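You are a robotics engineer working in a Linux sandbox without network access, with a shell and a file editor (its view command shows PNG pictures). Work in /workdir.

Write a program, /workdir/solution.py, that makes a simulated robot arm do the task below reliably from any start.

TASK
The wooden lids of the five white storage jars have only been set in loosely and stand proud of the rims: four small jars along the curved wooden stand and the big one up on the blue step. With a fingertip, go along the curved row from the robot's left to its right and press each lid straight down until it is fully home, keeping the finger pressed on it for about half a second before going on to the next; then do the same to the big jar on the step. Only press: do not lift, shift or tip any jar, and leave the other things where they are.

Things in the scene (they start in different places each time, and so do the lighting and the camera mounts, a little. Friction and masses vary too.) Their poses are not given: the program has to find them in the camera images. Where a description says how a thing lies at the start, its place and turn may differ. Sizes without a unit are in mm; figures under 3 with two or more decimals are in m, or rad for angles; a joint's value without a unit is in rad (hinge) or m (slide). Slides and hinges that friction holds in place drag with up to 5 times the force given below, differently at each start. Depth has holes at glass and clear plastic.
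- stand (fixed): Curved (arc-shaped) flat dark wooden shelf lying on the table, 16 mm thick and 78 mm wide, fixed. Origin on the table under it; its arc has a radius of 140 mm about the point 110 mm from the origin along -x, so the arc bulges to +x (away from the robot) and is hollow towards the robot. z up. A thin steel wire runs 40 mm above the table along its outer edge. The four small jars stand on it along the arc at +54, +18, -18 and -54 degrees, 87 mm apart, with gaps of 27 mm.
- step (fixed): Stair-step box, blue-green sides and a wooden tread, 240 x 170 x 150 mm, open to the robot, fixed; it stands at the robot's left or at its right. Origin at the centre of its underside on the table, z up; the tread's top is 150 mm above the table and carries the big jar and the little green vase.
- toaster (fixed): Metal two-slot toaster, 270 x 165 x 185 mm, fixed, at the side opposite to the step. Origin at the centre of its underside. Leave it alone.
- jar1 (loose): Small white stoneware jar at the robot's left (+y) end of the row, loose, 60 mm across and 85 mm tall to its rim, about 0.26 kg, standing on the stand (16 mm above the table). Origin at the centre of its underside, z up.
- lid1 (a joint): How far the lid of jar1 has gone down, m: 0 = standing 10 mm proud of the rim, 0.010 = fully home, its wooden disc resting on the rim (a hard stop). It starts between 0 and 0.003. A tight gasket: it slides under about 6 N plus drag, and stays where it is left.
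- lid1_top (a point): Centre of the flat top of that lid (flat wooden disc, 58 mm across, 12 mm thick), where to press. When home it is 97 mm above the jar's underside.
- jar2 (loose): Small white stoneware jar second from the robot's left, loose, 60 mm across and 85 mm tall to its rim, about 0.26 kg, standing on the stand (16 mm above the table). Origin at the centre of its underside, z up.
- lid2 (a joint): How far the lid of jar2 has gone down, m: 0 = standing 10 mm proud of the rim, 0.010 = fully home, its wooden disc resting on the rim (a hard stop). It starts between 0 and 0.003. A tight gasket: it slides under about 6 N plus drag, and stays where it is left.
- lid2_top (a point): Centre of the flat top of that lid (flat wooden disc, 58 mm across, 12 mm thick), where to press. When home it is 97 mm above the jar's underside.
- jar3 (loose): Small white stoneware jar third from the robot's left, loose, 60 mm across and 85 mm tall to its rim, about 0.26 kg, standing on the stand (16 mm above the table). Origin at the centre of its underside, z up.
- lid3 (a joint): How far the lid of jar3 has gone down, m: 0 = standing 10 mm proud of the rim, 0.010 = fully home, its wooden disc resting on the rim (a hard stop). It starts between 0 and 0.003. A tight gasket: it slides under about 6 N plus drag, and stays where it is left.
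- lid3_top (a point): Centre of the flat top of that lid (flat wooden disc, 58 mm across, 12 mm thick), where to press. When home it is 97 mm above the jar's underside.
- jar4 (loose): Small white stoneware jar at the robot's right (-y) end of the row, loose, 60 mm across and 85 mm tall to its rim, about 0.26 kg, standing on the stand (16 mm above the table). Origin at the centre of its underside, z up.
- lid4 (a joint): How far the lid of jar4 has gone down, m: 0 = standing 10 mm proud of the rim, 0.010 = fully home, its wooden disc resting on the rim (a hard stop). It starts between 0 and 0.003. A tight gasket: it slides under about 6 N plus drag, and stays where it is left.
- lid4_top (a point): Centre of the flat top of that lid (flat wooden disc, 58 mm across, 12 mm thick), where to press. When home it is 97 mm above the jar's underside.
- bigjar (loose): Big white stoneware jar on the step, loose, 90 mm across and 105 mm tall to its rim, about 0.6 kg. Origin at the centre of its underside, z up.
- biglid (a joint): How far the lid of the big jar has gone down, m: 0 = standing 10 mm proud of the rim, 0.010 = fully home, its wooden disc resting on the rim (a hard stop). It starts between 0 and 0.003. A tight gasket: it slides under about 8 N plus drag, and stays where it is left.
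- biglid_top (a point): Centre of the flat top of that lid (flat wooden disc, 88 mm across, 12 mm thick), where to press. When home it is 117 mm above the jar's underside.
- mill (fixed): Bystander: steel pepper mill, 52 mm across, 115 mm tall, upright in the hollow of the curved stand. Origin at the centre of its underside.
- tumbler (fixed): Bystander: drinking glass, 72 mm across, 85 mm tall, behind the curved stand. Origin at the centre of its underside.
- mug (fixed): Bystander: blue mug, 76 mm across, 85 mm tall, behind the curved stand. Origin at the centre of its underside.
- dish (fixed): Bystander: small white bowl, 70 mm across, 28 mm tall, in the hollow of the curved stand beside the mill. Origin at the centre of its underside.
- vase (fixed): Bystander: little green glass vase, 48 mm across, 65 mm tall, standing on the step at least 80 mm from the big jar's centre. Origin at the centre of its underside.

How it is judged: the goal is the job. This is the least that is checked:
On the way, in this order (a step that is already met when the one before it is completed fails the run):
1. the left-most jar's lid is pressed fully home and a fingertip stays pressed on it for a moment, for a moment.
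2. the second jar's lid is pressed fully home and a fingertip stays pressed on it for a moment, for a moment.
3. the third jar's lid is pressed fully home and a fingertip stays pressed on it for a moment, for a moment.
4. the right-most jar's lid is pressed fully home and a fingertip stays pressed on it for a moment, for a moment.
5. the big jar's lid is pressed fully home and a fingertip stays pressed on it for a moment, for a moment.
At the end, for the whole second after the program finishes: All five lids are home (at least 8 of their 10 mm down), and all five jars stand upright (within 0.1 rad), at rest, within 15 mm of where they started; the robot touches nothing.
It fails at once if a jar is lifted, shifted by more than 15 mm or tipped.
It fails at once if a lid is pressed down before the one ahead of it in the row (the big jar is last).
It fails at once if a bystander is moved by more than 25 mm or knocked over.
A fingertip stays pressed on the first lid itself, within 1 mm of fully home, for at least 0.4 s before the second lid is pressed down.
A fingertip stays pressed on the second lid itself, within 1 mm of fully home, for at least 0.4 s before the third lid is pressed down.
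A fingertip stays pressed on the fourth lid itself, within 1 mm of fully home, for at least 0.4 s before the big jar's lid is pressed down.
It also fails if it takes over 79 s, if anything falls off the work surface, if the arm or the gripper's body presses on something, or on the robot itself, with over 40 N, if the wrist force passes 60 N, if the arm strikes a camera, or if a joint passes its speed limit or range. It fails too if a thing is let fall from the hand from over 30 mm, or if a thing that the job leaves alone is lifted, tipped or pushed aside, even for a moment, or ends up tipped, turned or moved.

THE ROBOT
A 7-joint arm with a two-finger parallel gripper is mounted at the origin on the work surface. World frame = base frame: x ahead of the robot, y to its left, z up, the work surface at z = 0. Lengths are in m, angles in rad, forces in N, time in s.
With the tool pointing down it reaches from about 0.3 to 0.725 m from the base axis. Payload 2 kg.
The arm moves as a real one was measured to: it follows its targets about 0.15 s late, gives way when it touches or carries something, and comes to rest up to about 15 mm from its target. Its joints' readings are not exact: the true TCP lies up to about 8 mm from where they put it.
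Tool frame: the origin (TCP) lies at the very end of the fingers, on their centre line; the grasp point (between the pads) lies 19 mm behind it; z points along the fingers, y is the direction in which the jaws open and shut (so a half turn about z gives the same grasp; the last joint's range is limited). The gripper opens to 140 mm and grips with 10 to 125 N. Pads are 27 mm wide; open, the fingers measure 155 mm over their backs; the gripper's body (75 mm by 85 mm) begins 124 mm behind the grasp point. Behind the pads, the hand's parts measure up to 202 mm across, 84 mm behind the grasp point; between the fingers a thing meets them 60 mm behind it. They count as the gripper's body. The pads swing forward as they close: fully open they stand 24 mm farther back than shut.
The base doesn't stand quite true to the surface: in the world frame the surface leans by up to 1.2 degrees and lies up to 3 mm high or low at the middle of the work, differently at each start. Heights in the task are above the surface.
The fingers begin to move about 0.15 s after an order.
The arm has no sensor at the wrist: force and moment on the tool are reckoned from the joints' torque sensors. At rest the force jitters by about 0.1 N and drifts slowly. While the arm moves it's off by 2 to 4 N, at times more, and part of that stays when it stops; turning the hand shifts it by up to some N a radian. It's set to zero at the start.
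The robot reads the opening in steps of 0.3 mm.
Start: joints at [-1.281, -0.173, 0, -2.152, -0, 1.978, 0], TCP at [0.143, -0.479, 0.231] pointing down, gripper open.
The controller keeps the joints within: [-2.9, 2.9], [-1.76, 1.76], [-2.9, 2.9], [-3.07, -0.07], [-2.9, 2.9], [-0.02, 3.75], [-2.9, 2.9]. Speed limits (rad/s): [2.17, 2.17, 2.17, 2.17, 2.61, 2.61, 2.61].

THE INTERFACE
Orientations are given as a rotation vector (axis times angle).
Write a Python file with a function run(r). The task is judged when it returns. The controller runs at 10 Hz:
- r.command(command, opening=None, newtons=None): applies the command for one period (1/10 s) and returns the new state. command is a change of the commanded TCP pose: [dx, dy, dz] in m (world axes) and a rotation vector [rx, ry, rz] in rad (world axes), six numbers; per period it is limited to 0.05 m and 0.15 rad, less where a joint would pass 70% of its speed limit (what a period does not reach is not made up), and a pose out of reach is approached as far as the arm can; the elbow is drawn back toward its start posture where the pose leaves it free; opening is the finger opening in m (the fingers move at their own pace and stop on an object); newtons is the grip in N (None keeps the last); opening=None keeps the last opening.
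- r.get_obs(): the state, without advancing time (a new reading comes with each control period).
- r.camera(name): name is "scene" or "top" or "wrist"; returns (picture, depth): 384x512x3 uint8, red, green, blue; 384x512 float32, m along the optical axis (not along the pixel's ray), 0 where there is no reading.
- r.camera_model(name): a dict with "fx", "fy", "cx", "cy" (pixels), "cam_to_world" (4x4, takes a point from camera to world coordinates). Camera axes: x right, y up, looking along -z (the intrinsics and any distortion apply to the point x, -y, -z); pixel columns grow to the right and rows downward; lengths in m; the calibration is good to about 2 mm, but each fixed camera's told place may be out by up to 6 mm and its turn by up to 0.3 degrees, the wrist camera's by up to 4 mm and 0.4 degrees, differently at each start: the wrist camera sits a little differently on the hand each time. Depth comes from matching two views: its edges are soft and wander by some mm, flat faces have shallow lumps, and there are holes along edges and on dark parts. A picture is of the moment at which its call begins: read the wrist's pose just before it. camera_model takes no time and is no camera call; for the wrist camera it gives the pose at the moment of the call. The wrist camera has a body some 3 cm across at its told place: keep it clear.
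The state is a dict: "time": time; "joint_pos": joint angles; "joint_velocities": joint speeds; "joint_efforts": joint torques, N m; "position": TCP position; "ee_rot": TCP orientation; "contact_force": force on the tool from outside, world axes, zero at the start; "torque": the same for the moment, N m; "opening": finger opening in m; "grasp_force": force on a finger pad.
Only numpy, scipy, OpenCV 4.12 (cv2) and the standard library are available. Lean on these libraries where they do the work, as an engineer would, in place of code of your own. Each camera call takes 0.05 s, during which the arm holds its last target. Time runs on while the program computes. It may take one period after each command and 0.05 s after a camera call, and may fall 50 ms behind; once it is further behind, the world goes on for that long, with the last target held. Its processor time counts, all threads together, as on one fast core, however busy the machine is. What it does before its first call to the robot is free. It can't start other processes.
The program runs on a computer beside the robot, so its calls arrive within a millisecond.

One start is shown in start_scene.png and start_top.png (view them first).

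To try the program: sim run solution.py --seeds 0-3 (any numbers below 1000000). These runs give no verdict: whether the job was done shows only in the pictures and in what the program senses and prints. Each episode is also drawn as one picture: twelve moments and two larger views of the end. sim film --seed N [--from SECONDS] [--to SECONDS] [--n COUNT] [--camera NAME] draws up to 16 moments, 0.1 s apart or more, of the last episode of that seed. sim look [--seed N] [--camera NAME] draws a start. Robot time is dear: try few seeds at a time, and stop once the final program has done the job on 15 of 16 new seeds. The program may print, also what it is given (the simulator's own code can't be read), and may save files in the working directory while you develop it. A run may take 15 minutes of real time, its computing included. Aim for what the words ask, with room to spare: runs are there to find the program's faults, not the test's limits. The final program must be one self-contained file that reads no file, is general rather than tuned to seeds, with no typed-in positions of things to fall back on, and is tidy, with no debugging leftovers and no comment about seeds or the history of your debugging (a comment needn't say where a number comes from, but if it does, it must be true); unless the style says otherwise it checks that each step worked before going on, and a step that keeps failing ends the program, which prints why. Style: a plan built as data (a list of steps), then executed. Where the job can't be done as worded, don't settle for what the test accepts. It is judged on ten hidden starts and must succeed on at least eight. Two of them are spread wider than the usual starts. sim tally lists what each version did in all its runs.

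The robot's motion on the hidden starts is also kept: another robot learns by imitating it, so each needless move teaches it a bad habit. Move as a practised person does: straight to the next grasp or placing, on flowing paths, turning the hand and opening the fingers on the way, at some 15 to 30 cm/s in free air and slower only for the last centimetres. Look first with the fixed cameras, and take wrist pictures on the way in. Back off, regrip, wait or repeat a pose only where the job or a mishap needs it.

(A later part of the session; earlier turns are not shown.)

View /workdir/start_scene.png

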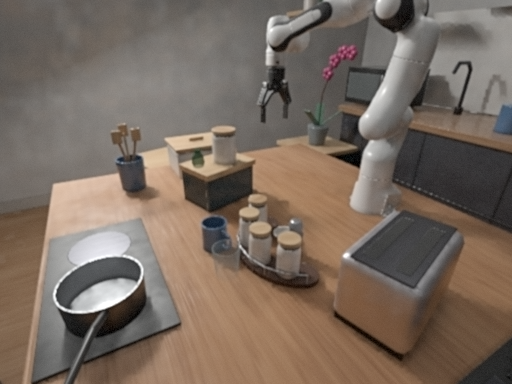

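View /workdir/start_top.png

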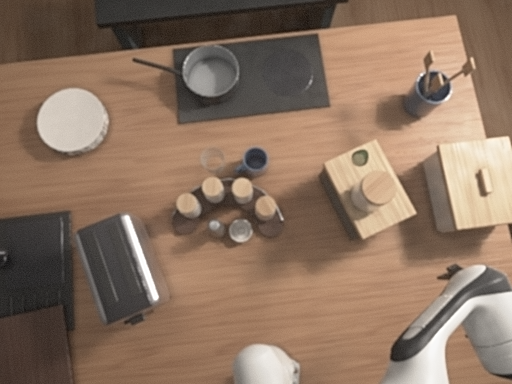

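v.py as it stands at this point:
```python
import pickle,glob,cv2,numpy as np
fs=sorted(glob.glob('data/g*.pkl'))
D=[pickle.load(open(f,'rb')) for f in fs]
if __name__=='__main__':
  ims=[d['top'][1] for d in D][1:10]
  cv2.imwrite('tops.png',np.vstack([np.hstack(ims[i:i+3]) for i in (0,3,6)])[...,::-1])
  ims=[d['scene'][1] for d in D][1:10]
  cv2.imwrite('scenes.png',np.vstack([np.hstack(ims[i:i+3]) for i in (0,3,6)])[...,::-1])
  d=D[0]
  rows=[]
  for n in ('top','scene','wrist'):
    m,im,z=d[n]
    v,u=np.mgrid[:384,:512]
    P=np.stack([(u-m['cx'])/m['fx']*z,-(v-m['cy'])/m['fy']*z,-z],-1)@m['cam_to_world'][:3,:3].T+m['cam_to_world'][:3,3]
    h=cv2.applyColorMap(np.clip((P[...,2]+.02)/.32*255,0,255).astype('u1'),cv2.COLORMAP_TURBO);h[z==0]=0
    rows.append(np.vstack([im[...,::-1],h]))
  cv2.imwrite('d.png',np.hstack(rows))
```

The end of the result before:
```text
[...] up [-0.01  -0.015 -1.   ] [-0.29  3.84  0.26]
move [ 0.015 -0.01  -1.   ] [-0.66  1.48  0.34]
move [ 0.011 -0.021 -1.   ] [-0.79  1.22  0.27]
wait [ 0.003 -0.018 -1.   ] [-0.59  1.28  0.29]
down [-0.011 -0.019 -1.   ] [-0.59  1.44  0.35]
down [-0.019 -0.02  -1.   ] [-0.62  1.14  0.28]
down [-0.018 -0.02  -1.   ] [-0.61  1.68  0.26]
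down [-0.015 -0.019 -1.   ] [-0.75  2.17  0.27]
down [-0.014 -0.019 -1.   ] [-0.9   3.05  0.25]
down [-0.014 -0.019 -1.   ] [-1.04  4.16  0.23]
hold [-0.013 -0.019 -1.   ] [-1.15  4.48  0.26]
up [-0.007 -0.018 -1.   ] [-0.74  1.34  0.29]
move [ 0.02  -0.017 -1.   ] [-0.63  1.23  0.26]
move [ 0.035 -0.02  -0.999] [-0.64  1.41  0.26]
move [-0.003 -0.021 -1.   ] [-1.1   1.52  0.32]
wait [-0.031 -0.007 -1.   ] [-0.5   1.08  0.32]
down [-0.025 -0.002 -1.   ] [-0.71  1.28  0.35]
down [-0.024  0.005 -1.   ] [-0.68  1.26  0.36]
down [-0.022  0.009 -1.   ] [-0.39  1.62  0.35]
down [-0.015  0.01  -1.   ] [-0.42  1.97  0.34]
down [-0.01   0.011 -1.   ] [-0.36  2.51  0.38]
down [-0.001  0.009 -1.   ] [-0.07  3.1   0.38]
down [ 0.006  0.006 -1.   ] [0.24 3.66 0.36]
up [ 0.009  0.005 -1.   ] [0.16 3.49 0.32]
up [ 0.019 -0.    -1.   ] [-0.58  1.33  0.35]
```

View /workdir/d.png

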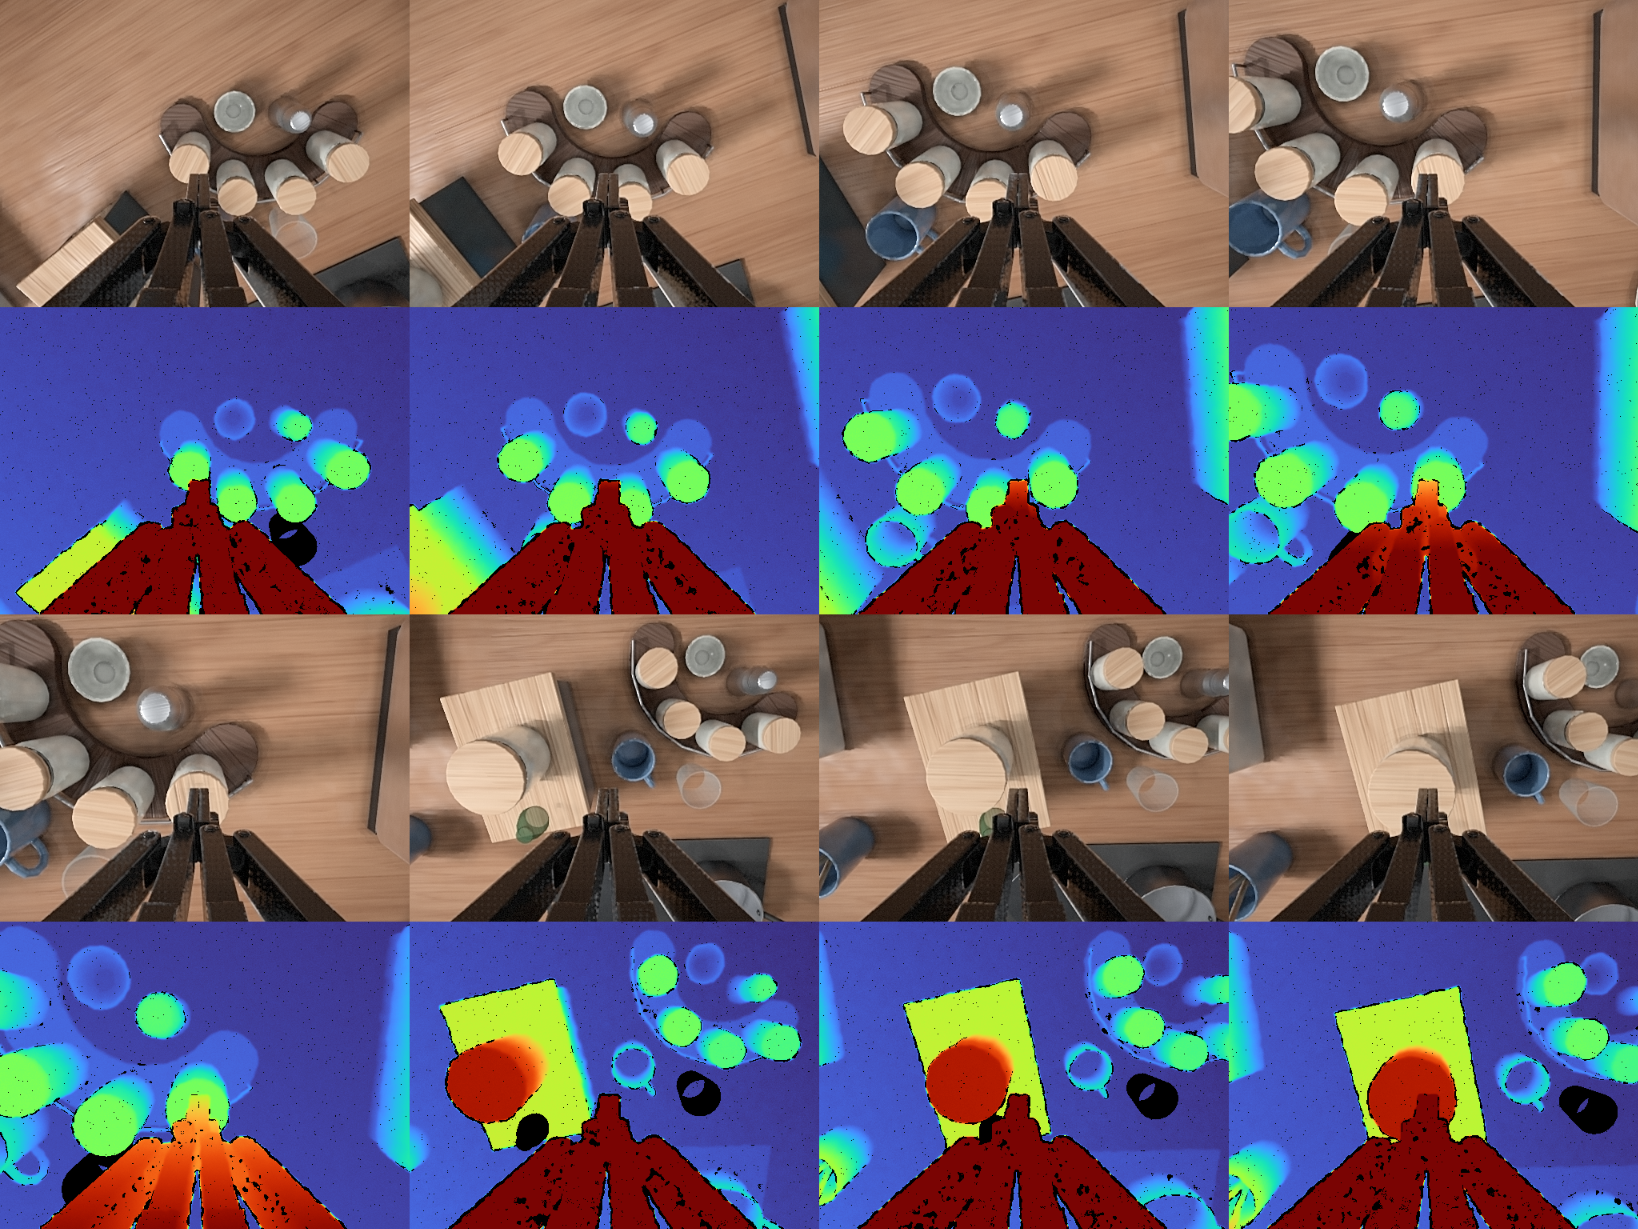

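```bash
cd /workdir; cat > k.py <<'E'
import numpy as np,pickle
from scipy.optimize import least_squares
from scipy.spatial.transform import Rotation as Rot
a=[0,0,0,.0825,-.0825,0,.088];d=[.333,0,.316,0,.384,0,0];al=np.array([0,-1,1,1,-1,1,1])*np.pi/2
def fk(q,L):
    T=np.eye(4);Z=[];O=[]
    for i in range(7):
        c,s,ca,sa=np.cos(q[i]),np.sin(q[i]),np.cos(al[i]),np.sin(al[i])
        T=T@np.array([[c,-s,0,a[i]],[s*ca,c*ca,-sa,-d[i]*sa],[s*sa,c*sa,ca,d[i]*ca],[0,0,0,1]]);Z.append(T[:3,2]);O.append(T[:3,3])
    p=T[:3,3]+T[:3,2]*(.107+L)
    return p,T[:3,:3],np.array([np.r_[np.cross(z,p-o),z] for z,o in zip(Z,O)]).T
lids,c,log,pics=pickle.load(open('data/e.pkl','rb'))
o=log[0][2];L=fk(o['joint_pos'],0)[0][2]-o['position'][2];print(L)
def C(q,kx):
    Jf=fk(q,0)[2];J=fk(q,L)[2][:3]
    K=Jf.T@np.diag([kx]*3+[15]*3)@Jf+np.diag([40,30,50,25,35,25,10]);return J@np.linalg.inv(K)@J.T
for t0,t1 in((7.38,8.28),(13.38,14.48),(21.03,22.33)):
    A=[l for l in log if abs(l[2]['time']-t0)<.02][0];B=[l for l in log if abs(l[2]['time']-t1)<.02][0]
    dx=(B[2]['position']-B[1])-(A[2]['position']-A[1]);print('meas',(B[2]['contact_force']-A[2]['contact_force']).round(1),dx.round(4))
    q=B[2]['joint_pos'];J=fk(q,L)[2]
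    print('  from efforts',np.linalg.lstsq(J.T,-(B[2]['joint_efforts']-A[2]['joint_efforts']),rcond=None)[0].round(2))
    for kx in(400,750):print('  model',kx,np.linalg.solve(C(q,kx),dx).round(1))
for z in(.113,.267):
  for R in(.4,.5,.6,.7,.725):
    f=lambda x:(lambda p,M,J:[p[0]-R,p[2]-z,M[0,2]])(*fk([0,x[0],0,x[1],0,x[2],0],L))
    x=least_squares(f,[.3,-1.8,2.1]).x;c=C([0,x[0],0,x[1],0,x[2],0],400)
    print(z,R,x.round(2),'mm/N',(c[:,2]*1e3).round(2),'ratio',(c[0,2]/c[2,2]).round(2),'xx',(c[0,0]*1e3).round(2),'F',(np.linalg.inv(c)[:,2]/np.linalg.inv(c)[2,2]).round(2))
E
python3 k.py
```

```text
0.24386572646891866
meas [-3.5  0.1 16.6] [ 0.0001 -0.      0.0176]
  from efforts [-0.    0.99 16.84 -0.68  1.18 -0.02]
  model 400 [-2.4 -0.3 10. ]
  model 750 [-2.8 -0.3 16.3]
meas [-5.6 -0.6 22.8] [0.0002 0.0001 0.0213]
  from efforts [-1.64  0.03 20.9  -0.05  1.18 -0.03]
  model 400 [-2.9 -0.2 12.2]
  model 750 [-3.3 -0.1 19.8]
meas [-3.4  1.6 22. ] [-0.0002  0.0002  0.0251]
  from efforts [-6.15  2.8  21.95 -0.19 -0.93  0.06]
  model 400 [-2.1  1.  12.9]
  model 750 [-3.   1.3 22.1]
0.113 0.4 [-0.35 -2.65  2.3 ] mm/N [ 1.1  -0.    1.73] ratio 0.64 xx 3.21 F [-0.34  0.    1.  ]
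0.113 0.5 [-0.05 -2.33  2.28] mm/N [ 0.94 -0.    1.88] ratio 0.5 xx 3.33 F [-0.28  0.    1.  ]
0.113 0.6 [ 0.23 -1.97  2.2 ] mm/N [ 0.8  -0.    2.01] ratio 0.4 xx 3.36 F [-0.24  0.    1.  ]
0.113 0.7 [ 0.53 -1.5   2.04] mm/N [ 0.67 -0.    2.12] ratio 0.32 xx 3.29 F [-0.21  0.    1.  ]
0.113 0.725 [ 0.63 -1.35  1.98] mm/N [ 0.64 -0.    2.14] ratio 0.3 xx 3.24 F [-0.2  0.   1. ]
0.267 0.4 [-0.5  -2.36  1.86] mm/N [ 0.79 -0.    1.88] ratio 0.42 xx 3.0 F [-0.26  0.    1.  ]
0.267 0.5 [-0.19 -2.08  1.89] mm/N [ 0.7  -0.    1.96] ratio 0.36 xx 3.15 F [-0.22  0.    1.  ]
0.267 0.6 [ 0.12 -1.71  1.83] mm/N [ 0.58 -0.    2.03] ratio 0.29 xx 3.22 F [-0.18  0.    1.  ]
0.267 0.7 [ 0.49 -1.18  1.67] mm/N [ 0.43 -0.    2.07] ratio 0.21 xx 3.15 F [-0.14  0.    1.  ]
0.267 0.725 [ 0.63 -0.96  1.59] mm/N [ 0.37 -0.    2.07] ratio 0.18 xx 3.08 F [-0.12  0.    1.  ]
```

```bash
cd /workdir; cat > solution.py <<'E'
"""Press the lids of five jars home: the curved row from left to right, then the big jar.

The top camera finds the lids and the obstacles, the wrist camera corrects the lids' places on
the way in, and each press is ended by touch: the lid slides, then stops under a rising force.
The hand keeps its start orientation, fingers down, with its narrow side to the step and toaster.
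"""
from dataclasses import dataclass
from itertools import permutations, product

import cv2
import numpy as np
from scipy import ndimage
from scipy.spatial.transform import Rotation

UP = np.array([0.0, 0.0, 1.0])
PERIOD = 0.1
CAMERA_TIME = 0.05

# Sizes of the things, m. Heights are above the table, with the lids standing proud.
SMALL_RADIUS, SMALL_HEIGHT = 0.029, 0.1215
BIG_RADIUS, BIG_HEIGHT = 0.044, 0.2755
ARC_RADIUS, ARC_ANGLES = 0.140, np.radians([54, 18, -18, -54])
TREAD_HEIGHT, VASE_HEIGHT = 0.150, 0.065
REACH = 0.80

# Free motion.
SPEED, ACCELERATION = 0.28, 0.7
LIFT_SPEED = 0.10       # on leaving a lid
HOVER = 0.022           # a path ends this far above a lid
CLEARANCE = 0.020       # least height of the hand over anything it passes
GRIP = 30.0

# Pressing.
PRESS_SPEED = 0.04
HARD_FORCE = 25.0       # above this the press goes on at half speed
TOUCH_FORCE = 3.0
MAX_FORCE = 47.0        # more than the tightest gasket needs, less than the wrist may bear
MIN_SLIDE = 0.004       # a lid that stops sooner after the touch has not begun to slide
MAX_DEPTH = 0.024       # a fingertip this far below the lid's top is not on the lid
STILL = 0.0004          # a fingertip that sinks less than this in a period stands still
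HOLD = 0.4              # s, after the two periods it takes to feel the stop
LEAN = 0.00045          # m/N toward the base: the yielding arm would else push the jar outward
ATTEMPTS = 2


class Failure(Exception):
    """A step did not work."""


@dataclass
class Lid:
    name: str
    radius: float
    top: np.ndarray     # centre of its top before the press, by the top camera


@dataclass
class Step:
    action: str         # "approach", "press" or "withdraw"
    lid: Lid
    look: bool = False  # take a wrist picture on the way


# ---------------------------------------------------------------- seeing

class View:
    """A depth picture as world points, with the area that each pixel covers."""

    def __init__(self, r, camera):
        model = r.camera_model(camera)
        depth = r.camera(camera)[1]
        pose = np.asarray(model["cam_to_world"], np.float32)
        v, u = np.indices(depth.shape, np.float32)
        local = cv2.merge([(u - float(model["cx"])) / float(model["fx"]) * depth,
                           (float(model["cy"]) - v) / float(model["fy"]) * depth, -depth])
        self.points = cv2.transform(local, pose[:3])
        self.depth = depth
        self.valid = depth > 0
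        self.area = depth ** 2 / (model["fx"] * model["fy"])


def table_plane(view):
    """The table as (a, b, c) in z = a x + b y + c."""
    points = view.points[view.valid][::7]
    points = points[(np.hypot(points[:, 0], points[:, 1]) < REACH) & (abs(points[:, 2]) < 0.03)]
    if len(points) < 500:
        raise Failure("the top camera does not see the table")
    design = np.c_[points[:, :2], np.ones(len(points))]
    inliers = np.ones(len(points), bool)
    for tolerance in (0.010, 0.006, 0.004, 0.004):
        plane = np.linalg.lstsq(design[inliers], points[inliers, 2], rcond=None)[0]
        inliers = abs(design @ plane - points[:, 2]) < tolerance
    return plane


def find_discs(view, level, radius):
    """Centres of the round patches of about this radius in the pixel mask `level`."""
    mask = cv2.morphologyEx(level.astype(np.uint8), cv2.MORPH_CLOSE, np.ones((3, 3), np.uint8))
    mask = cv2.morphologyEx(mask, cv2.MORPH_OPEN, np.ones((5, 5), np.uint8))
    count, labels = cv2.connectedComponents(mask)
    centres = []
    for label in range(1, count):
        patch = (labels == label) & level
        points = view.points[patch]
        if 0.5 < view.area[patch].sum() / (np.pi * radius ** 2) < 1.4:
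            if cv2.minEnclosingCircle(points[:, :2].copy())[1] < radius + 0.010:
                centres.append(np.r_[points[:, :2].mean(0), np.median(points[:, 2])])
    return centres


def match_row(centres):
    """The four centres that fit the stand's arc, from the robot's left to its right."""
    arc = ARC_RADIUS * np.exp(1j * ARC_ANGLES)
    arc -= arc.mean()

    def misfit(row):
        seen = np.array([complex(x, y) for x, y, _ in row])
        seen -= seen.mean()
        return abs(seen - arc * np.exp(1j * np.angle(np.vdot(arc, seen)))).max()

    row = min(permutations(centres, len(arc)), key=misfit, default=None)
    return row if row is not None and misfit(row) < 0.015 else None


def survey(r):
    """The five lids in the order of pressing and a map of the obstacles, by the top camera."""
    for _ in range(3):
        view = View(r, "top")
        plane = table_plane(view)
        x, y, z = cv2.split(view.points)
        height = z - (plane[0] * x + plane[1] * y + plane[2])
        near = view.valid & (np.hypot(x, y) < REACH)
        row = match_row(find_discs(view, near & (abs(height - SMALL_HEIGHT) < 0.014), SMALL_RADIUS))
        big = find_discs(view, near & (abs(height - BIG_HEIGHT) < 0.014), BIG_RADIUS)
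        if row is not None and len(big) == 1:
            lids = [Lid(f"lid {i}", SMALL_RADIUS, top) for i, top in enumerate(row, 1)]
            lids.append(Lid("the big lid", BIG_RADIUS, big[0]))
            return lids, ObstacleMap(view, height, big[0], r.get_obs()["position"])
    raise Failure("the top camera does not show four lids on an arc and one big lid")


def in_wrist_view(r, tcp, top, radius):
    """Whether a lid is close, inside the wrist picture and mostly clear of the fingers."""
    model = r.camera_model("wrist")
    local = (np.c_[[top, tcp], [1, 1]] @ np.linalg.inv(model["cam_to_world"]).T)[:, :3]
    (u, v), (_, v_tcp) = local[:, :2] * [model["fx"], -model["fy"]] / -local[:, 2:]
    rim = model["fx"] * (radius + 0.015) / -local[0, 2]
    return (np.linalg.norm(top - tcp) < 0.13 and abs(u) + rim < model["cx"]
            and rim - model["cy"] < v < v_tcp)


def sight_lid(r, expected, radius):
    """Centre of the lid's top by the wrist camera, or None if too little of it shows."""
    view = View(r, "wrist")
    x, y, z = cv2.split(view.points)
    distance = np.hypot(x - expected[0], y - expected[1])
    around = view.valid & (distance < radius + 0.025) & (abs(z - expected[2]) < 0.018)
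    middle = around & (distance < radius / 2)
    if middle.sum() < 50:
        return None
    level = np.median(z[middle])
    flat = around & (abs(z - level) < 0.003)
    solid = cv2.morphologyEx(flat.astype(np.uint8), cv2.MORPH_OPEN, np.ones((3, 3), np.uint8))
    count, labels, stats, _ = cv2.connectedComponentsWithStats(solid)
    if count < 2:
        return None
    patch = labels == 1 + np.argmax(stats[1:, cv2.CC_STAT_AREA])
    centre, seen_radius = cv2.minEnclosingCircle(view.points[patch][:, :2].copy())
    if abs(seen_radius - radius) > 0.004 or view.area[patch].sum() < 0.5 * np.pi * radius ** 2:
        return None
    return np.r_[centre, level]


# ---------------------------------------------------------------- paths

class ObstacleMap:
    """For each place on the table, the lowest the fingertips may pass with the hand clear."""
    CELL = 0.01
    SIZE = 200

    def __init__(self, view, height, big_top, tcp):
        x, y, z = cv2.split(view.points)
        roughness = cv2.morphologyEx(view.depth, cv2.MORPH_GRADIENT, np.ones((3, 3), np.uint8))
        robot = ((np.hypot(x, y) < 0.2) | (height > BIG_HEIGHT + 0.03)
                 | ((np.hypot(x - tcp[0], y - tcp[1]) < 0.13) & (z > tcp[2] - 0.03)))
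        things = view.valid & (roughness < 0.02) & (height > 0.05) & ~robot
        # The glass vase gives no depth, so the whole tread counts as tall as the vase.
        tread = (abs(height - TREAD_HEIGHT) < 0.01) & (np.hypot(x - big_top[0], y - big_top[1]) < 0.2)
        tops = np.zeros((self.SIZE, self.SIZE))
        np.maximum.at(tops, self.cells(view.points[things]), (z + VASE_HEIGHT * tread)[things])
        # The shut hand, with a margin, is a cone that widens from the fingertips to the knuckles.
        distance = self.CELL * np.hypot(*np.mgrid[-10:11, -10:11])
        cone = -np.maximum(distance - 0.04, 0) / 0.6
        self.floor = CLEARANCE + ndimage.grey_dilation(tops, footprint=distance <= 0.10, structure=cone)

    def cells(self, points):
        index = np.rint(points[:, :2] / self.CELL).astype(int) + self.SIZE // 2
        return tuple(np.clip(index, 0, self.SIZE - 1).T)

    def route(self, start, goal, least_rise, least_drop):
        """The shortest clear arch that leaves `start` upward and comes down onto `goal`."""
        def cost(path):
            lengths = np.linalg.norm(np.diff(path, axis=0), axis=1)
            too_low = np.maximum(self.floor[self.cells(path)] - path[:, 2], 0)
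            return lengths @ (1 + 200 * too_low[1:])

        extras = (0.0, 0.03, 0.06, 0.10, 0.15, 0.20, 0.26)
        return min((arch(start, goal, least_rise + a, least_drop + b)
                    for a, b in product(extras, extras)), key=cost)


def arch(start, goal, rise, drop):
    """Points along a cubic Bezier curve with upright ends."""
    s = np.linspace(0, 1, 80)[:, None]
    return ((1 - s) ** 3 * start + 3 * s * (1 - s) ** 2 * (start + rise * UP)
            + 3 * s ** 2 * (1 - s) * (goal + drop * UP) + s ** 3 * goal)


def schedule(path, start_speed, end_speed):
    """The time at each point of a path, within the limits of speed and acceleration."""
    chords = np.diff(path, axis=0)
    lengths = np.linalg.norm(chords, axis=1)
    curvature = np.linalg.norm(np.diff(chords / lengths[:, None], axis=0), axis=1) / lengths[1:]
    speed = np.r_[start_speed, np.minimum(SPEED, np.sqrt(ACCELERATION / (curvature + 1e-6))), end_speed]
    for i in range(len(lengths)):
        speed[i + 1] = min(speed[i + 1], np.sqrt(speed[i] ** 2 + 2 * ACCELERATION * lengths[i]))
    for i in reversed(range(len(lengths))):
        speed[i] = min(speed[i], np.sqrt(speed[i + 1] ** 2 + 2 * ACCELERATION * lengths[i]))
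    return np.r_[0, np.cumsum(2 * lengths / (speed[:-1] + speed[1:]))]


def point_at(path, times, t):
    return np.array([np.interp(t, times, axis) for axis in path.T])


# ---------------------------------------------------------------- acting

class Presser:
    """Carries out the steps of the plan."""

    def __init__(self, r, obstacles):
        self.r = r
        self.obstacles = obstacles
        self.state = r.get_obs()
        self.target = self.tcp.copy()
        self.speed = 0.0                # with which the next path begins
        self.offset = np.zeros(3)       # from the top camera's places to the arm's own readings
        self.trim = np.zeros(3)         # added to a target so that the descending tip gets there

    @property
    def tcp(self):
        return np.asarray(self.state["position"], float)

    @property
    def force(self):
        return float(self.state["contact_force"][2])

    def command(self, target):
        self.state = self.r.command(np.r_[target - self.target, 0, 0, 0], 0.0, GRIP)
        self.target = np.array(target)

    def approach(self, step):
        """Flow to just above the lid, arriving downward at pressing speed."""
        lid = step.lid
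        planned_offset = self.offset.copy()
        goal = lid.top + self.offset + self.trim + HOVER * UP
        path = self.obstacles.route(self.target, goal, 0.04 if self.speed else 0.0,
                                    0.10 if step.look else 0.025)
        times = schedule(path, self.speed, PRESS_SPEED)
        pictures_left = 3 if step.look else 0
        shift = np.zeros(3)
        free_force = self.force
        t = 0.0
        while t < times[-1]:
            t += PERIOD
            shift += np.clip(self.offset - planned_offset - shift, -0.003, 0.003)
            overrun = max(t - times[-1], 0) * PRESS_SPEED
            self.command(point_at(path, times, t) + shift - overrun * UP)
            if t > 0.5 and abs(self.force - free_force) > 20:
                raise Failure(f"the hand met something on the way to {lid.name}")
            expected = lid.top + self.offset
            if pictures_left and in_wrist_view(self.r, self.tcp, expected, lid.radius):
                seen = sight_lid(self.r, expected, lid.radius)
                t += CAMERA_TIME
                pictures_left -= 1
                if seen is not None:
                    self.offset = seen - lid.top
                    pictures_left = 0

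    def press(self, step):
        """Push the lid to its stop, keep it pressed, and unload straight upward."""
        top = step.lid.top + self.offset
        inward = -np.r_[top[:2], 0] / np.hypot(*top[:2])
        try:
            self.push_home(step.lid, top, inward)
            for _ in range(round(HOLD / PERIOD)):
                self.command(self.target)
        finally:
            self.unload()

    def push_home(self, lid, top, inward):
        free_forces = [self.force]
        heights = [self.tcp[2]]
        touch_height = None
        load = 0.0
        aim = self.target - self.trim
        while True:
            if touch_height is None:
                aim[:2] += np.clip(top[:2] - aim[:2], -0.003, 0.003)
                if len(heights) > 1:
                    self.trim[:2] = np.clip(self.trim + 0.3 * (aim - self.tcp), -0.015, 0.015)[:2]
            aim[2] -= PRESS_SPEED * PERIOD * (0.5 if load > HARD_FORCE else 1.0)
            lean = 0.0 if touch_height is None else LEAN * load
            self.command(aim + self.trim + lean * inward)

            height = self.tcp[2]
            heights.append(height)
            load = self.force - np.median(free_forces[-4:])
            if load < TOUCH_FORCE:
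                touch_height = None
                if height > top[2] + 0.005:
                    free_forces.append(self.force)
            elif touch_height is None:
                touch_height = height

            stopped = touch_height is not None and len(heights) > 3 and heights[-3] - height < 2 * STILL
            if stopped and touch_height - height > MIN_SLIDE:
                break
            if load > MAX_FORCE:
                if stopped and height < top[2] - MIN_SLIDE:
                    break
                raise Failure(f"{lid.name} does not go down under {load:.0f} N")
            if height < top[2] - MAX_DEPTH or aim[2] < top[2] - 0.10:
                raise Failure(f"the fingertip found no stop on {lid.name}")
        print(f"{lid.name} is home: it slid {1000 * (touch_height - height):.1f} mm "
              f"and stands still under {load:.0f} N")

    def unload(self):
        """Bring the target back up to the fingertip, which takes the force off the lid."""
        start, rest = self.target, self.tcp
        periods = max(1, round((rest[2] - start[2]) / (LIFT_SPEED * PERIOD)))
        for i in range(1, periods + 1):
            self.command(start + (rest - start) * i / periods)
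        self.speed = LIFT_SPEED

    def withdraw(self, step, height=0.05):
        """Rise clear of the lid and come to rest."""
        path = np.linspace(self.target, self.target + height * UP, 40)
        times = schedule(path, self.speed, 0.0)
        for t in np.arange(PERIOD, times[-1] + 2 * PERIOD, PERIOD):
            self.command(point_at(path, times, t))
        self.speed = 0.0
        if self.tcp[2] < path[0, 2] + height / 2:
            raise Failure(f"the hand did not come clear of {step.lid.name}")

    def execute(self, step):
        """Do one step. A press that fails is tried again after a fresh look from above."""
        for attempt in range(1, ATTEMPTS + 1):
            try:
                return getattr(self, step.action)(step)
            except Failure as failure:
                if step.action != "withdraw":
                    self.withdraw(step)
                if step.action != "press" or attempt == ATTEMPTS:
                    raise
                print(f"{failure}; trying again")
                self.approach(Step("approach", step.lid, look=True))


def make_plan(lids):
    """One wrist picture serves the whole row, another the big jar."""
    plan = []
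    for lid in lids:
        plan += [Step("approach", lid, look=lid is lids[0] or lid is lids[-1]), Step("press", lid)]
    return plan + [Step("withdraw", lids[-1])]


def run(r):
    try:
        lids, obstacles = survey(r)
        presser = Presser(r, obstacles)
        for step in make_plan(lids):
            presser.execute(step)
    except Failure as failure:
        print(f"Stopped: {failure}.")
    else:
        print("All five lids are home.")
E
sed -i '/import Rotation/d' solution.py
cat > off.py <<'E'
from v import *
import solution as S,time
class R:
    def __init__(s,d):s.d=d
    def camera_model(s,n):return s.d[n][0]
    def camera(s,n):return s.d[n][1:]
    def get_obs(s):return s.d['obs']
ims=[]
for d in D:
    t=time.process_time();lids,ob=S.survey(R(d));t=time.process_time()-t
    print('cpu %.3f'%t,[l.top.round(3).tolist() for l in lids])
    im=d['top'][1].copy();m=d['top'][0]
    for i,l in enumerate(lids):
        s=d['obs']['position'] if i==0 else lids[i-1].top-.009*S.UP
        t=time.process_time();p=ob.route(s,l.top+S.HOVER*S.UP,.04 if i else 0,.1 if i in(0,4) else .025);T=S.schedule(p,.1 if i else 0,.04);t=time.process_time()-t
        v=ob.floor[ob.cells(p)]-p[:,2]
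        print('    T %.2f zmax %.3f viol %.3f (mid %.3f) cpu %.3f'%(T[-1],p[:,2].max(),v.max(),v[20:70].max(),t))
lids,c,log,pics=pickle.load(open('data/e.pkl','rb'))
for o,m,im,z in pics:
    r=R({'wrist':(m,im,z)})
    t=time.process_time();out=[S.sight_lid(r,l,rad) for l,rad in zip(lids,[.029]*4+[.044])];t=time.process_time()-t
    print(t/5,[None if a is None else ((a-l)*1e3).round(1).tolist() for a,l in zip(out,lids)],[bool(S.in_wrist_view(r,o['position'],l,.029)) for l in lids])
E
python3 off.py
```

```text
cpu 0.207 [[0.5490000247955322, 0.13199999928474426, 0.12800000607967377], [0.5569999814033508, 0.04800000041723251, 0.12700000405311584], [0.515999972820282, -0.028999999165534973, 0.12600000202655792], [0.4390000104904175, -0.06400000303983688, 0.125], [0.5559999942779541, -0.2759999930858612, 0.2759999930858612]]
    T 3.04 zmax 0.232 viol 0.006 (mid -0.029) cpu 0.011
    T 0.79 zmax 0.170 viol 0.037 (mid -0.001) cpu 0.010
    T 0.79 zmax 0.169 viol 0.037 (mid -0.001) cpu 0.010
    T 0.79 zmax 0.168 viol 0.035 (mid -0.003) cpu 0.010
    T 1.60 zmax 0.324 viol 0.036 (mid -0.003) cpu 0.010
cpu 0.122 [[0.5299999713897705, 0.09200000017881393, 0.12200000137090683], [0.5619999766349792, 0.014999999664723873, 0.12300000339746475], [0.546999990940094, -0.07100000232458115, 0.11999999731779099], [0.4830000102519989, -0.12800000607967377, 0.11999999731779099], [0.503000020980835, -0.3070000112056732, 0.2709999978542328]]
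    T 2.89 zmax 0.231 viol 0.006 (mid -0.028) cpu 0.008
    T 0.79 zmax 0.165 viol 0.037 (mid -0.001) cpu 0.008
    T 0.79 zmax 0.164 viol 0.036 (mid -0.002) cpu 0.008
    T 0.79 zmax 0.162 viol 0.037 (mid -0.001) cpu 0.008
    T 1.54 zmax 0.327 viol 0.037 (mid -0.007) cpu 0.008
cpu 0.096 [[0.5239999890327454, 0.08299999684095383, 0.12600000202655792], [0.5799999833106995, 0.020999999716877937, 0.12300000339746475], [0.5899999737739563, -0.06499999761581421, 0.12600000202655792], [0.5479999780654907, -0.1379999965429306, 0.12399999797344208], [0.5540000200271606, -0.33899998664855957, 0.2770000100135803]]
    T 2.85 zmax 0.232 viol 0.006 (mid -0.027) cpu 0.009
    T 0.79 zmax 0.167 viol 0.037 (mid -0.001) cpu 0.009
    T 0.79 zmax 0.167 viol 0.036 (mid -0.001) cpu 0.009
    T 0.79 zmax 0.167 viol 0.039 (mid 0.001) cpu 0.009
    T 1.54 zmax 0.328 viol 0.036 (mid 0.002) cpu 0.009
cpu 0.098 [[0.515999972820282, 0.18799999356269836, 0.1120000034570694], [0.5659999847412109, 0.11500000208616257, 0.11100000143051147], [0.5619999766349792, 0.029999999329447746, 0.1120000034570694], [0.5090000033378601, -0.03799999877810478, 0.11100000143051147], [0.5580000281333923, -0.36000001430511475, 0.2639999985694885]]
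    T 3.15 zmax 0.231 viol 0.009 (mid -0.028) cpu 0.009
    T 0.80 zmax 0.154 viol 0.040 (mid 0.002) cpu 0.008
    T 0.79 zmax 0.154 viol 0.037 (mid -0.001) cpu 0.008
    T 0.79 zmax 0.154 viol 0.038 (mid 0.001) cpu 0.009
    T 1.84 zmax 0.315 viol 0.041 (mid -0.019) cpu 0.008
cpu 0.100 [[0.5600000023841858, 0.1860000044107437, 0.12099999934434891], [0.574999988079071, 0.10300000011920929, 0.12099999934434891], [0.5339999794960022, 0.023000000044703484, 0.12300000339746475], [0.45500001311302185, -0.013000000268220901, 0.12399999797344208], [0.4830000102519989, -0.28600001335144043, 0.2800000011920929]]
    T 3.22 zmax 0.231 viol 0.006 (mid -0.027) cpu 0.011
    T 0.79 zmax 0.163 viol 0.037 (mid -0.002) cpu 0.010
    T 0.80 zmax 0.165 viol 0.035 (mid -0.004) cpu 0.010
    T 0.79 zmax 0.166 viol 0.035 (mid -0.003) cpu 0.010
    T 1.69 zmax 0.328 viol 0.036 (mid -0.006) cpu 0.010
cpu 0.103 [[0.4440000057220459, 0.1720000058412552, 0.11599999666213989], [0.5090000033378601, 0.11599999666213989, 0.11800000071525574], [0.527999997138977, 0.03500000014901161, 0.11500000208616257], [0.4950000047683716, -0.04500000178813934, 0.11400000005960464], [0.41600000858306885, 0.4440000057220459, 0.27900001406669617]]
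    T 2.99 zmax 0.231 viol 0.004 (mid -0.029) cpu 0.009
    T 0.79 zmax 0.160 viol 0.035 (mid -0.003) cpu 0.009
    T 0.79 zmax 0.159 viol 0.035 (mid -0.003) cpu 0.008
    T 0.79 zmax 0.157 viol 0.037 (mid -0.001) cpu 0.009
    T 2.35 zmax 0.329 viol 0.037 (mid -0.021) cpu 0.008
cpu 0.149 [[0.5609999895095825, 0.0860000029206276, 0.11999999731779099], [0.5789999961853027, 0.004999999888241291, 0.11999999731779099], [0.5509999990463257, -0.07400000095367432, 0.11800000071525574], [0.47600001096725464, -0.12200000137090683, 0.11599999666213989], [0.5, -0.3149999976158142, 0.27000001072883606]]
    T 2.94 zmax 0.231 viol 0.005 (mid -0.027) cpu 0.014
    T 0.79 zmax 0.162 viol 0.036 (mid -0.002) cpu 0.011
    T 0.79 zmax 0.162 viol 0.036 (mid -0.002) cpu 0.010
    T 0.80 zmax 0.160 viol 0.037 (mid -0.000) cpu 0.011
    T 1.54 zmax 0.321 viol 0.036 (mid 0.005) cpu 0.010
cpu 0.134 [[0.492000013589859, 0.04399999976158142, 0.12300000339746475], [0.5540000200271606, -0.017000000923871994, 0.125], [0.5720000267028809, -0.09799999743700027, 0.125], [0.5339999794960022, -0.17900000512599945, 0.12600000202655792], [0.43799999356269836, 0.3050000071525574, 0.27799999713897705]]
    T 2.68 zmax 0.231 viol 0.004 (mid -0.028) cpu 0.011
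    T 0.79 zmax 0.166 viol 0.035 (mid -0.002) cpu 0.011
    T 0.79 zmax 0.167 viol 0.038 (mid -0.000) cpu 0.010
    T 0.80 zmax 0.168 viol 0.037 (mid 0.001) cpu 0.012
    T 2.32 zmax 0.329 viol 0.041 (mid -0.021) cpu 0.010
cpu 0.110 [[0.5960000157356262, 0.12399999797344208, 0.11900000274181366], [0.6259999871253967, 0.04500000178813934, 0.12200000137090683], [0.6010000109672546, -0.039000000804662704, 0.12300000339746475], [0.5360000133514404, -0.09200000017881393, 0.11999999731779099], [0.5699999928474426, 0.34599998593330383, 0.2759999930858612]]
    T 3.12 zmax 0.231 viol 0.005 (mid -0.028) cpu 0.007
    T 0.79 zmax 0.163 viol 0.036 (mid -0.002) cpu 0.007
    T 0.79 zmax 0.165 viol 0.038 (mid -0.001) cpu 0.007
    T 0.79 zmax 0.164 viol 0.036 (mid -0.001) cpu 0.007
    T 2.17 zmax 0.327 viol 0.036 (mid -0.020) cpu 0.006
cpu 0.099 [[0.47699999809265137, 0.07800000160932541, 0.11800000071525574], [0.5109999775886536, -0.003000000026077032, 0.11800000071525574], [0.492000013589859, -0.08699999749660492, 0.12099999934434891], [0.4269999861717224, -0.1420000046491623, 0.11999999731779099], [0.5540000200271606, 0.4050000011920929, 0.27000001072883606]]
    T 2.75 zmax 0.231 viol 0.005 (mid -0.028) cpu 0.010
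    T 0.79 zmax 0.161 viol 0.036 (mid -0.000) cpu 0.007
    T 0.79 zmax 0.162 viol 0.039 (mid 0.001) cpu 0.008
    T 0.79 zmax 0.162 viol 0.036 (mid -0.003) cpu 0.008
    T 2.54 zmax 0.321 viol 0.036 (mid -0.021) cpu 0.007
0.047177416200000086 [[1.3, -7.7, 1.8], [3.6, -11.2, 2.8], [3.5, -7.5, 4.5], [4.0, -9.5, 4.7], None] [False, False, False, False, False]
0.022669521999999987 [[2.7, -5.1, 3.2], None, [7.4, -5.4, 5.2], [6.6, -8.8, 5.0], None] [False, False, False, False, False]
0.0252637742000001 [[3.4, -2.1, 3.5], [1.2, -7.0, 3.9], [7.5, -3.9, 5.2], [8.1, -6.8, 4.6], None] [False, False, False, False, False]
0.024753377800000108 [None, [8.2, -2.4, 3.7], [7.5, -2.4, 5.0], None, None] [True, False, False, False, False]
0.024330844600000033 [None, [7.1, -2.7, 3.7], [7.9, -0.1, 4.7], None, None] [True, False, False, False, False]
0.023987387600000076 [[4.4, -10.2, -10.8], [5.3, -11.7, -8.9], [5.0, -9.0, 1.7], [6.1, -13.0, 1.7], [5.4, -7.3, 5.9]] [False, False, False, False, False]
0.022327456799999902 [None, [3.0, -11.4, -10.9], [2.7, -12.0, -0.0], [3.5, -14.0, 0.1], [4.0, -8.1, 4.6]] [False, False, False, False, True]
0.024131786799999944 [None, [1.3, -14.2, -12.1], [0.7, -11.0, -0.9], [2.3, -14.2, -1.0], [2.9, -7.7, 3.7]] [False, False, False, False, True]
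```

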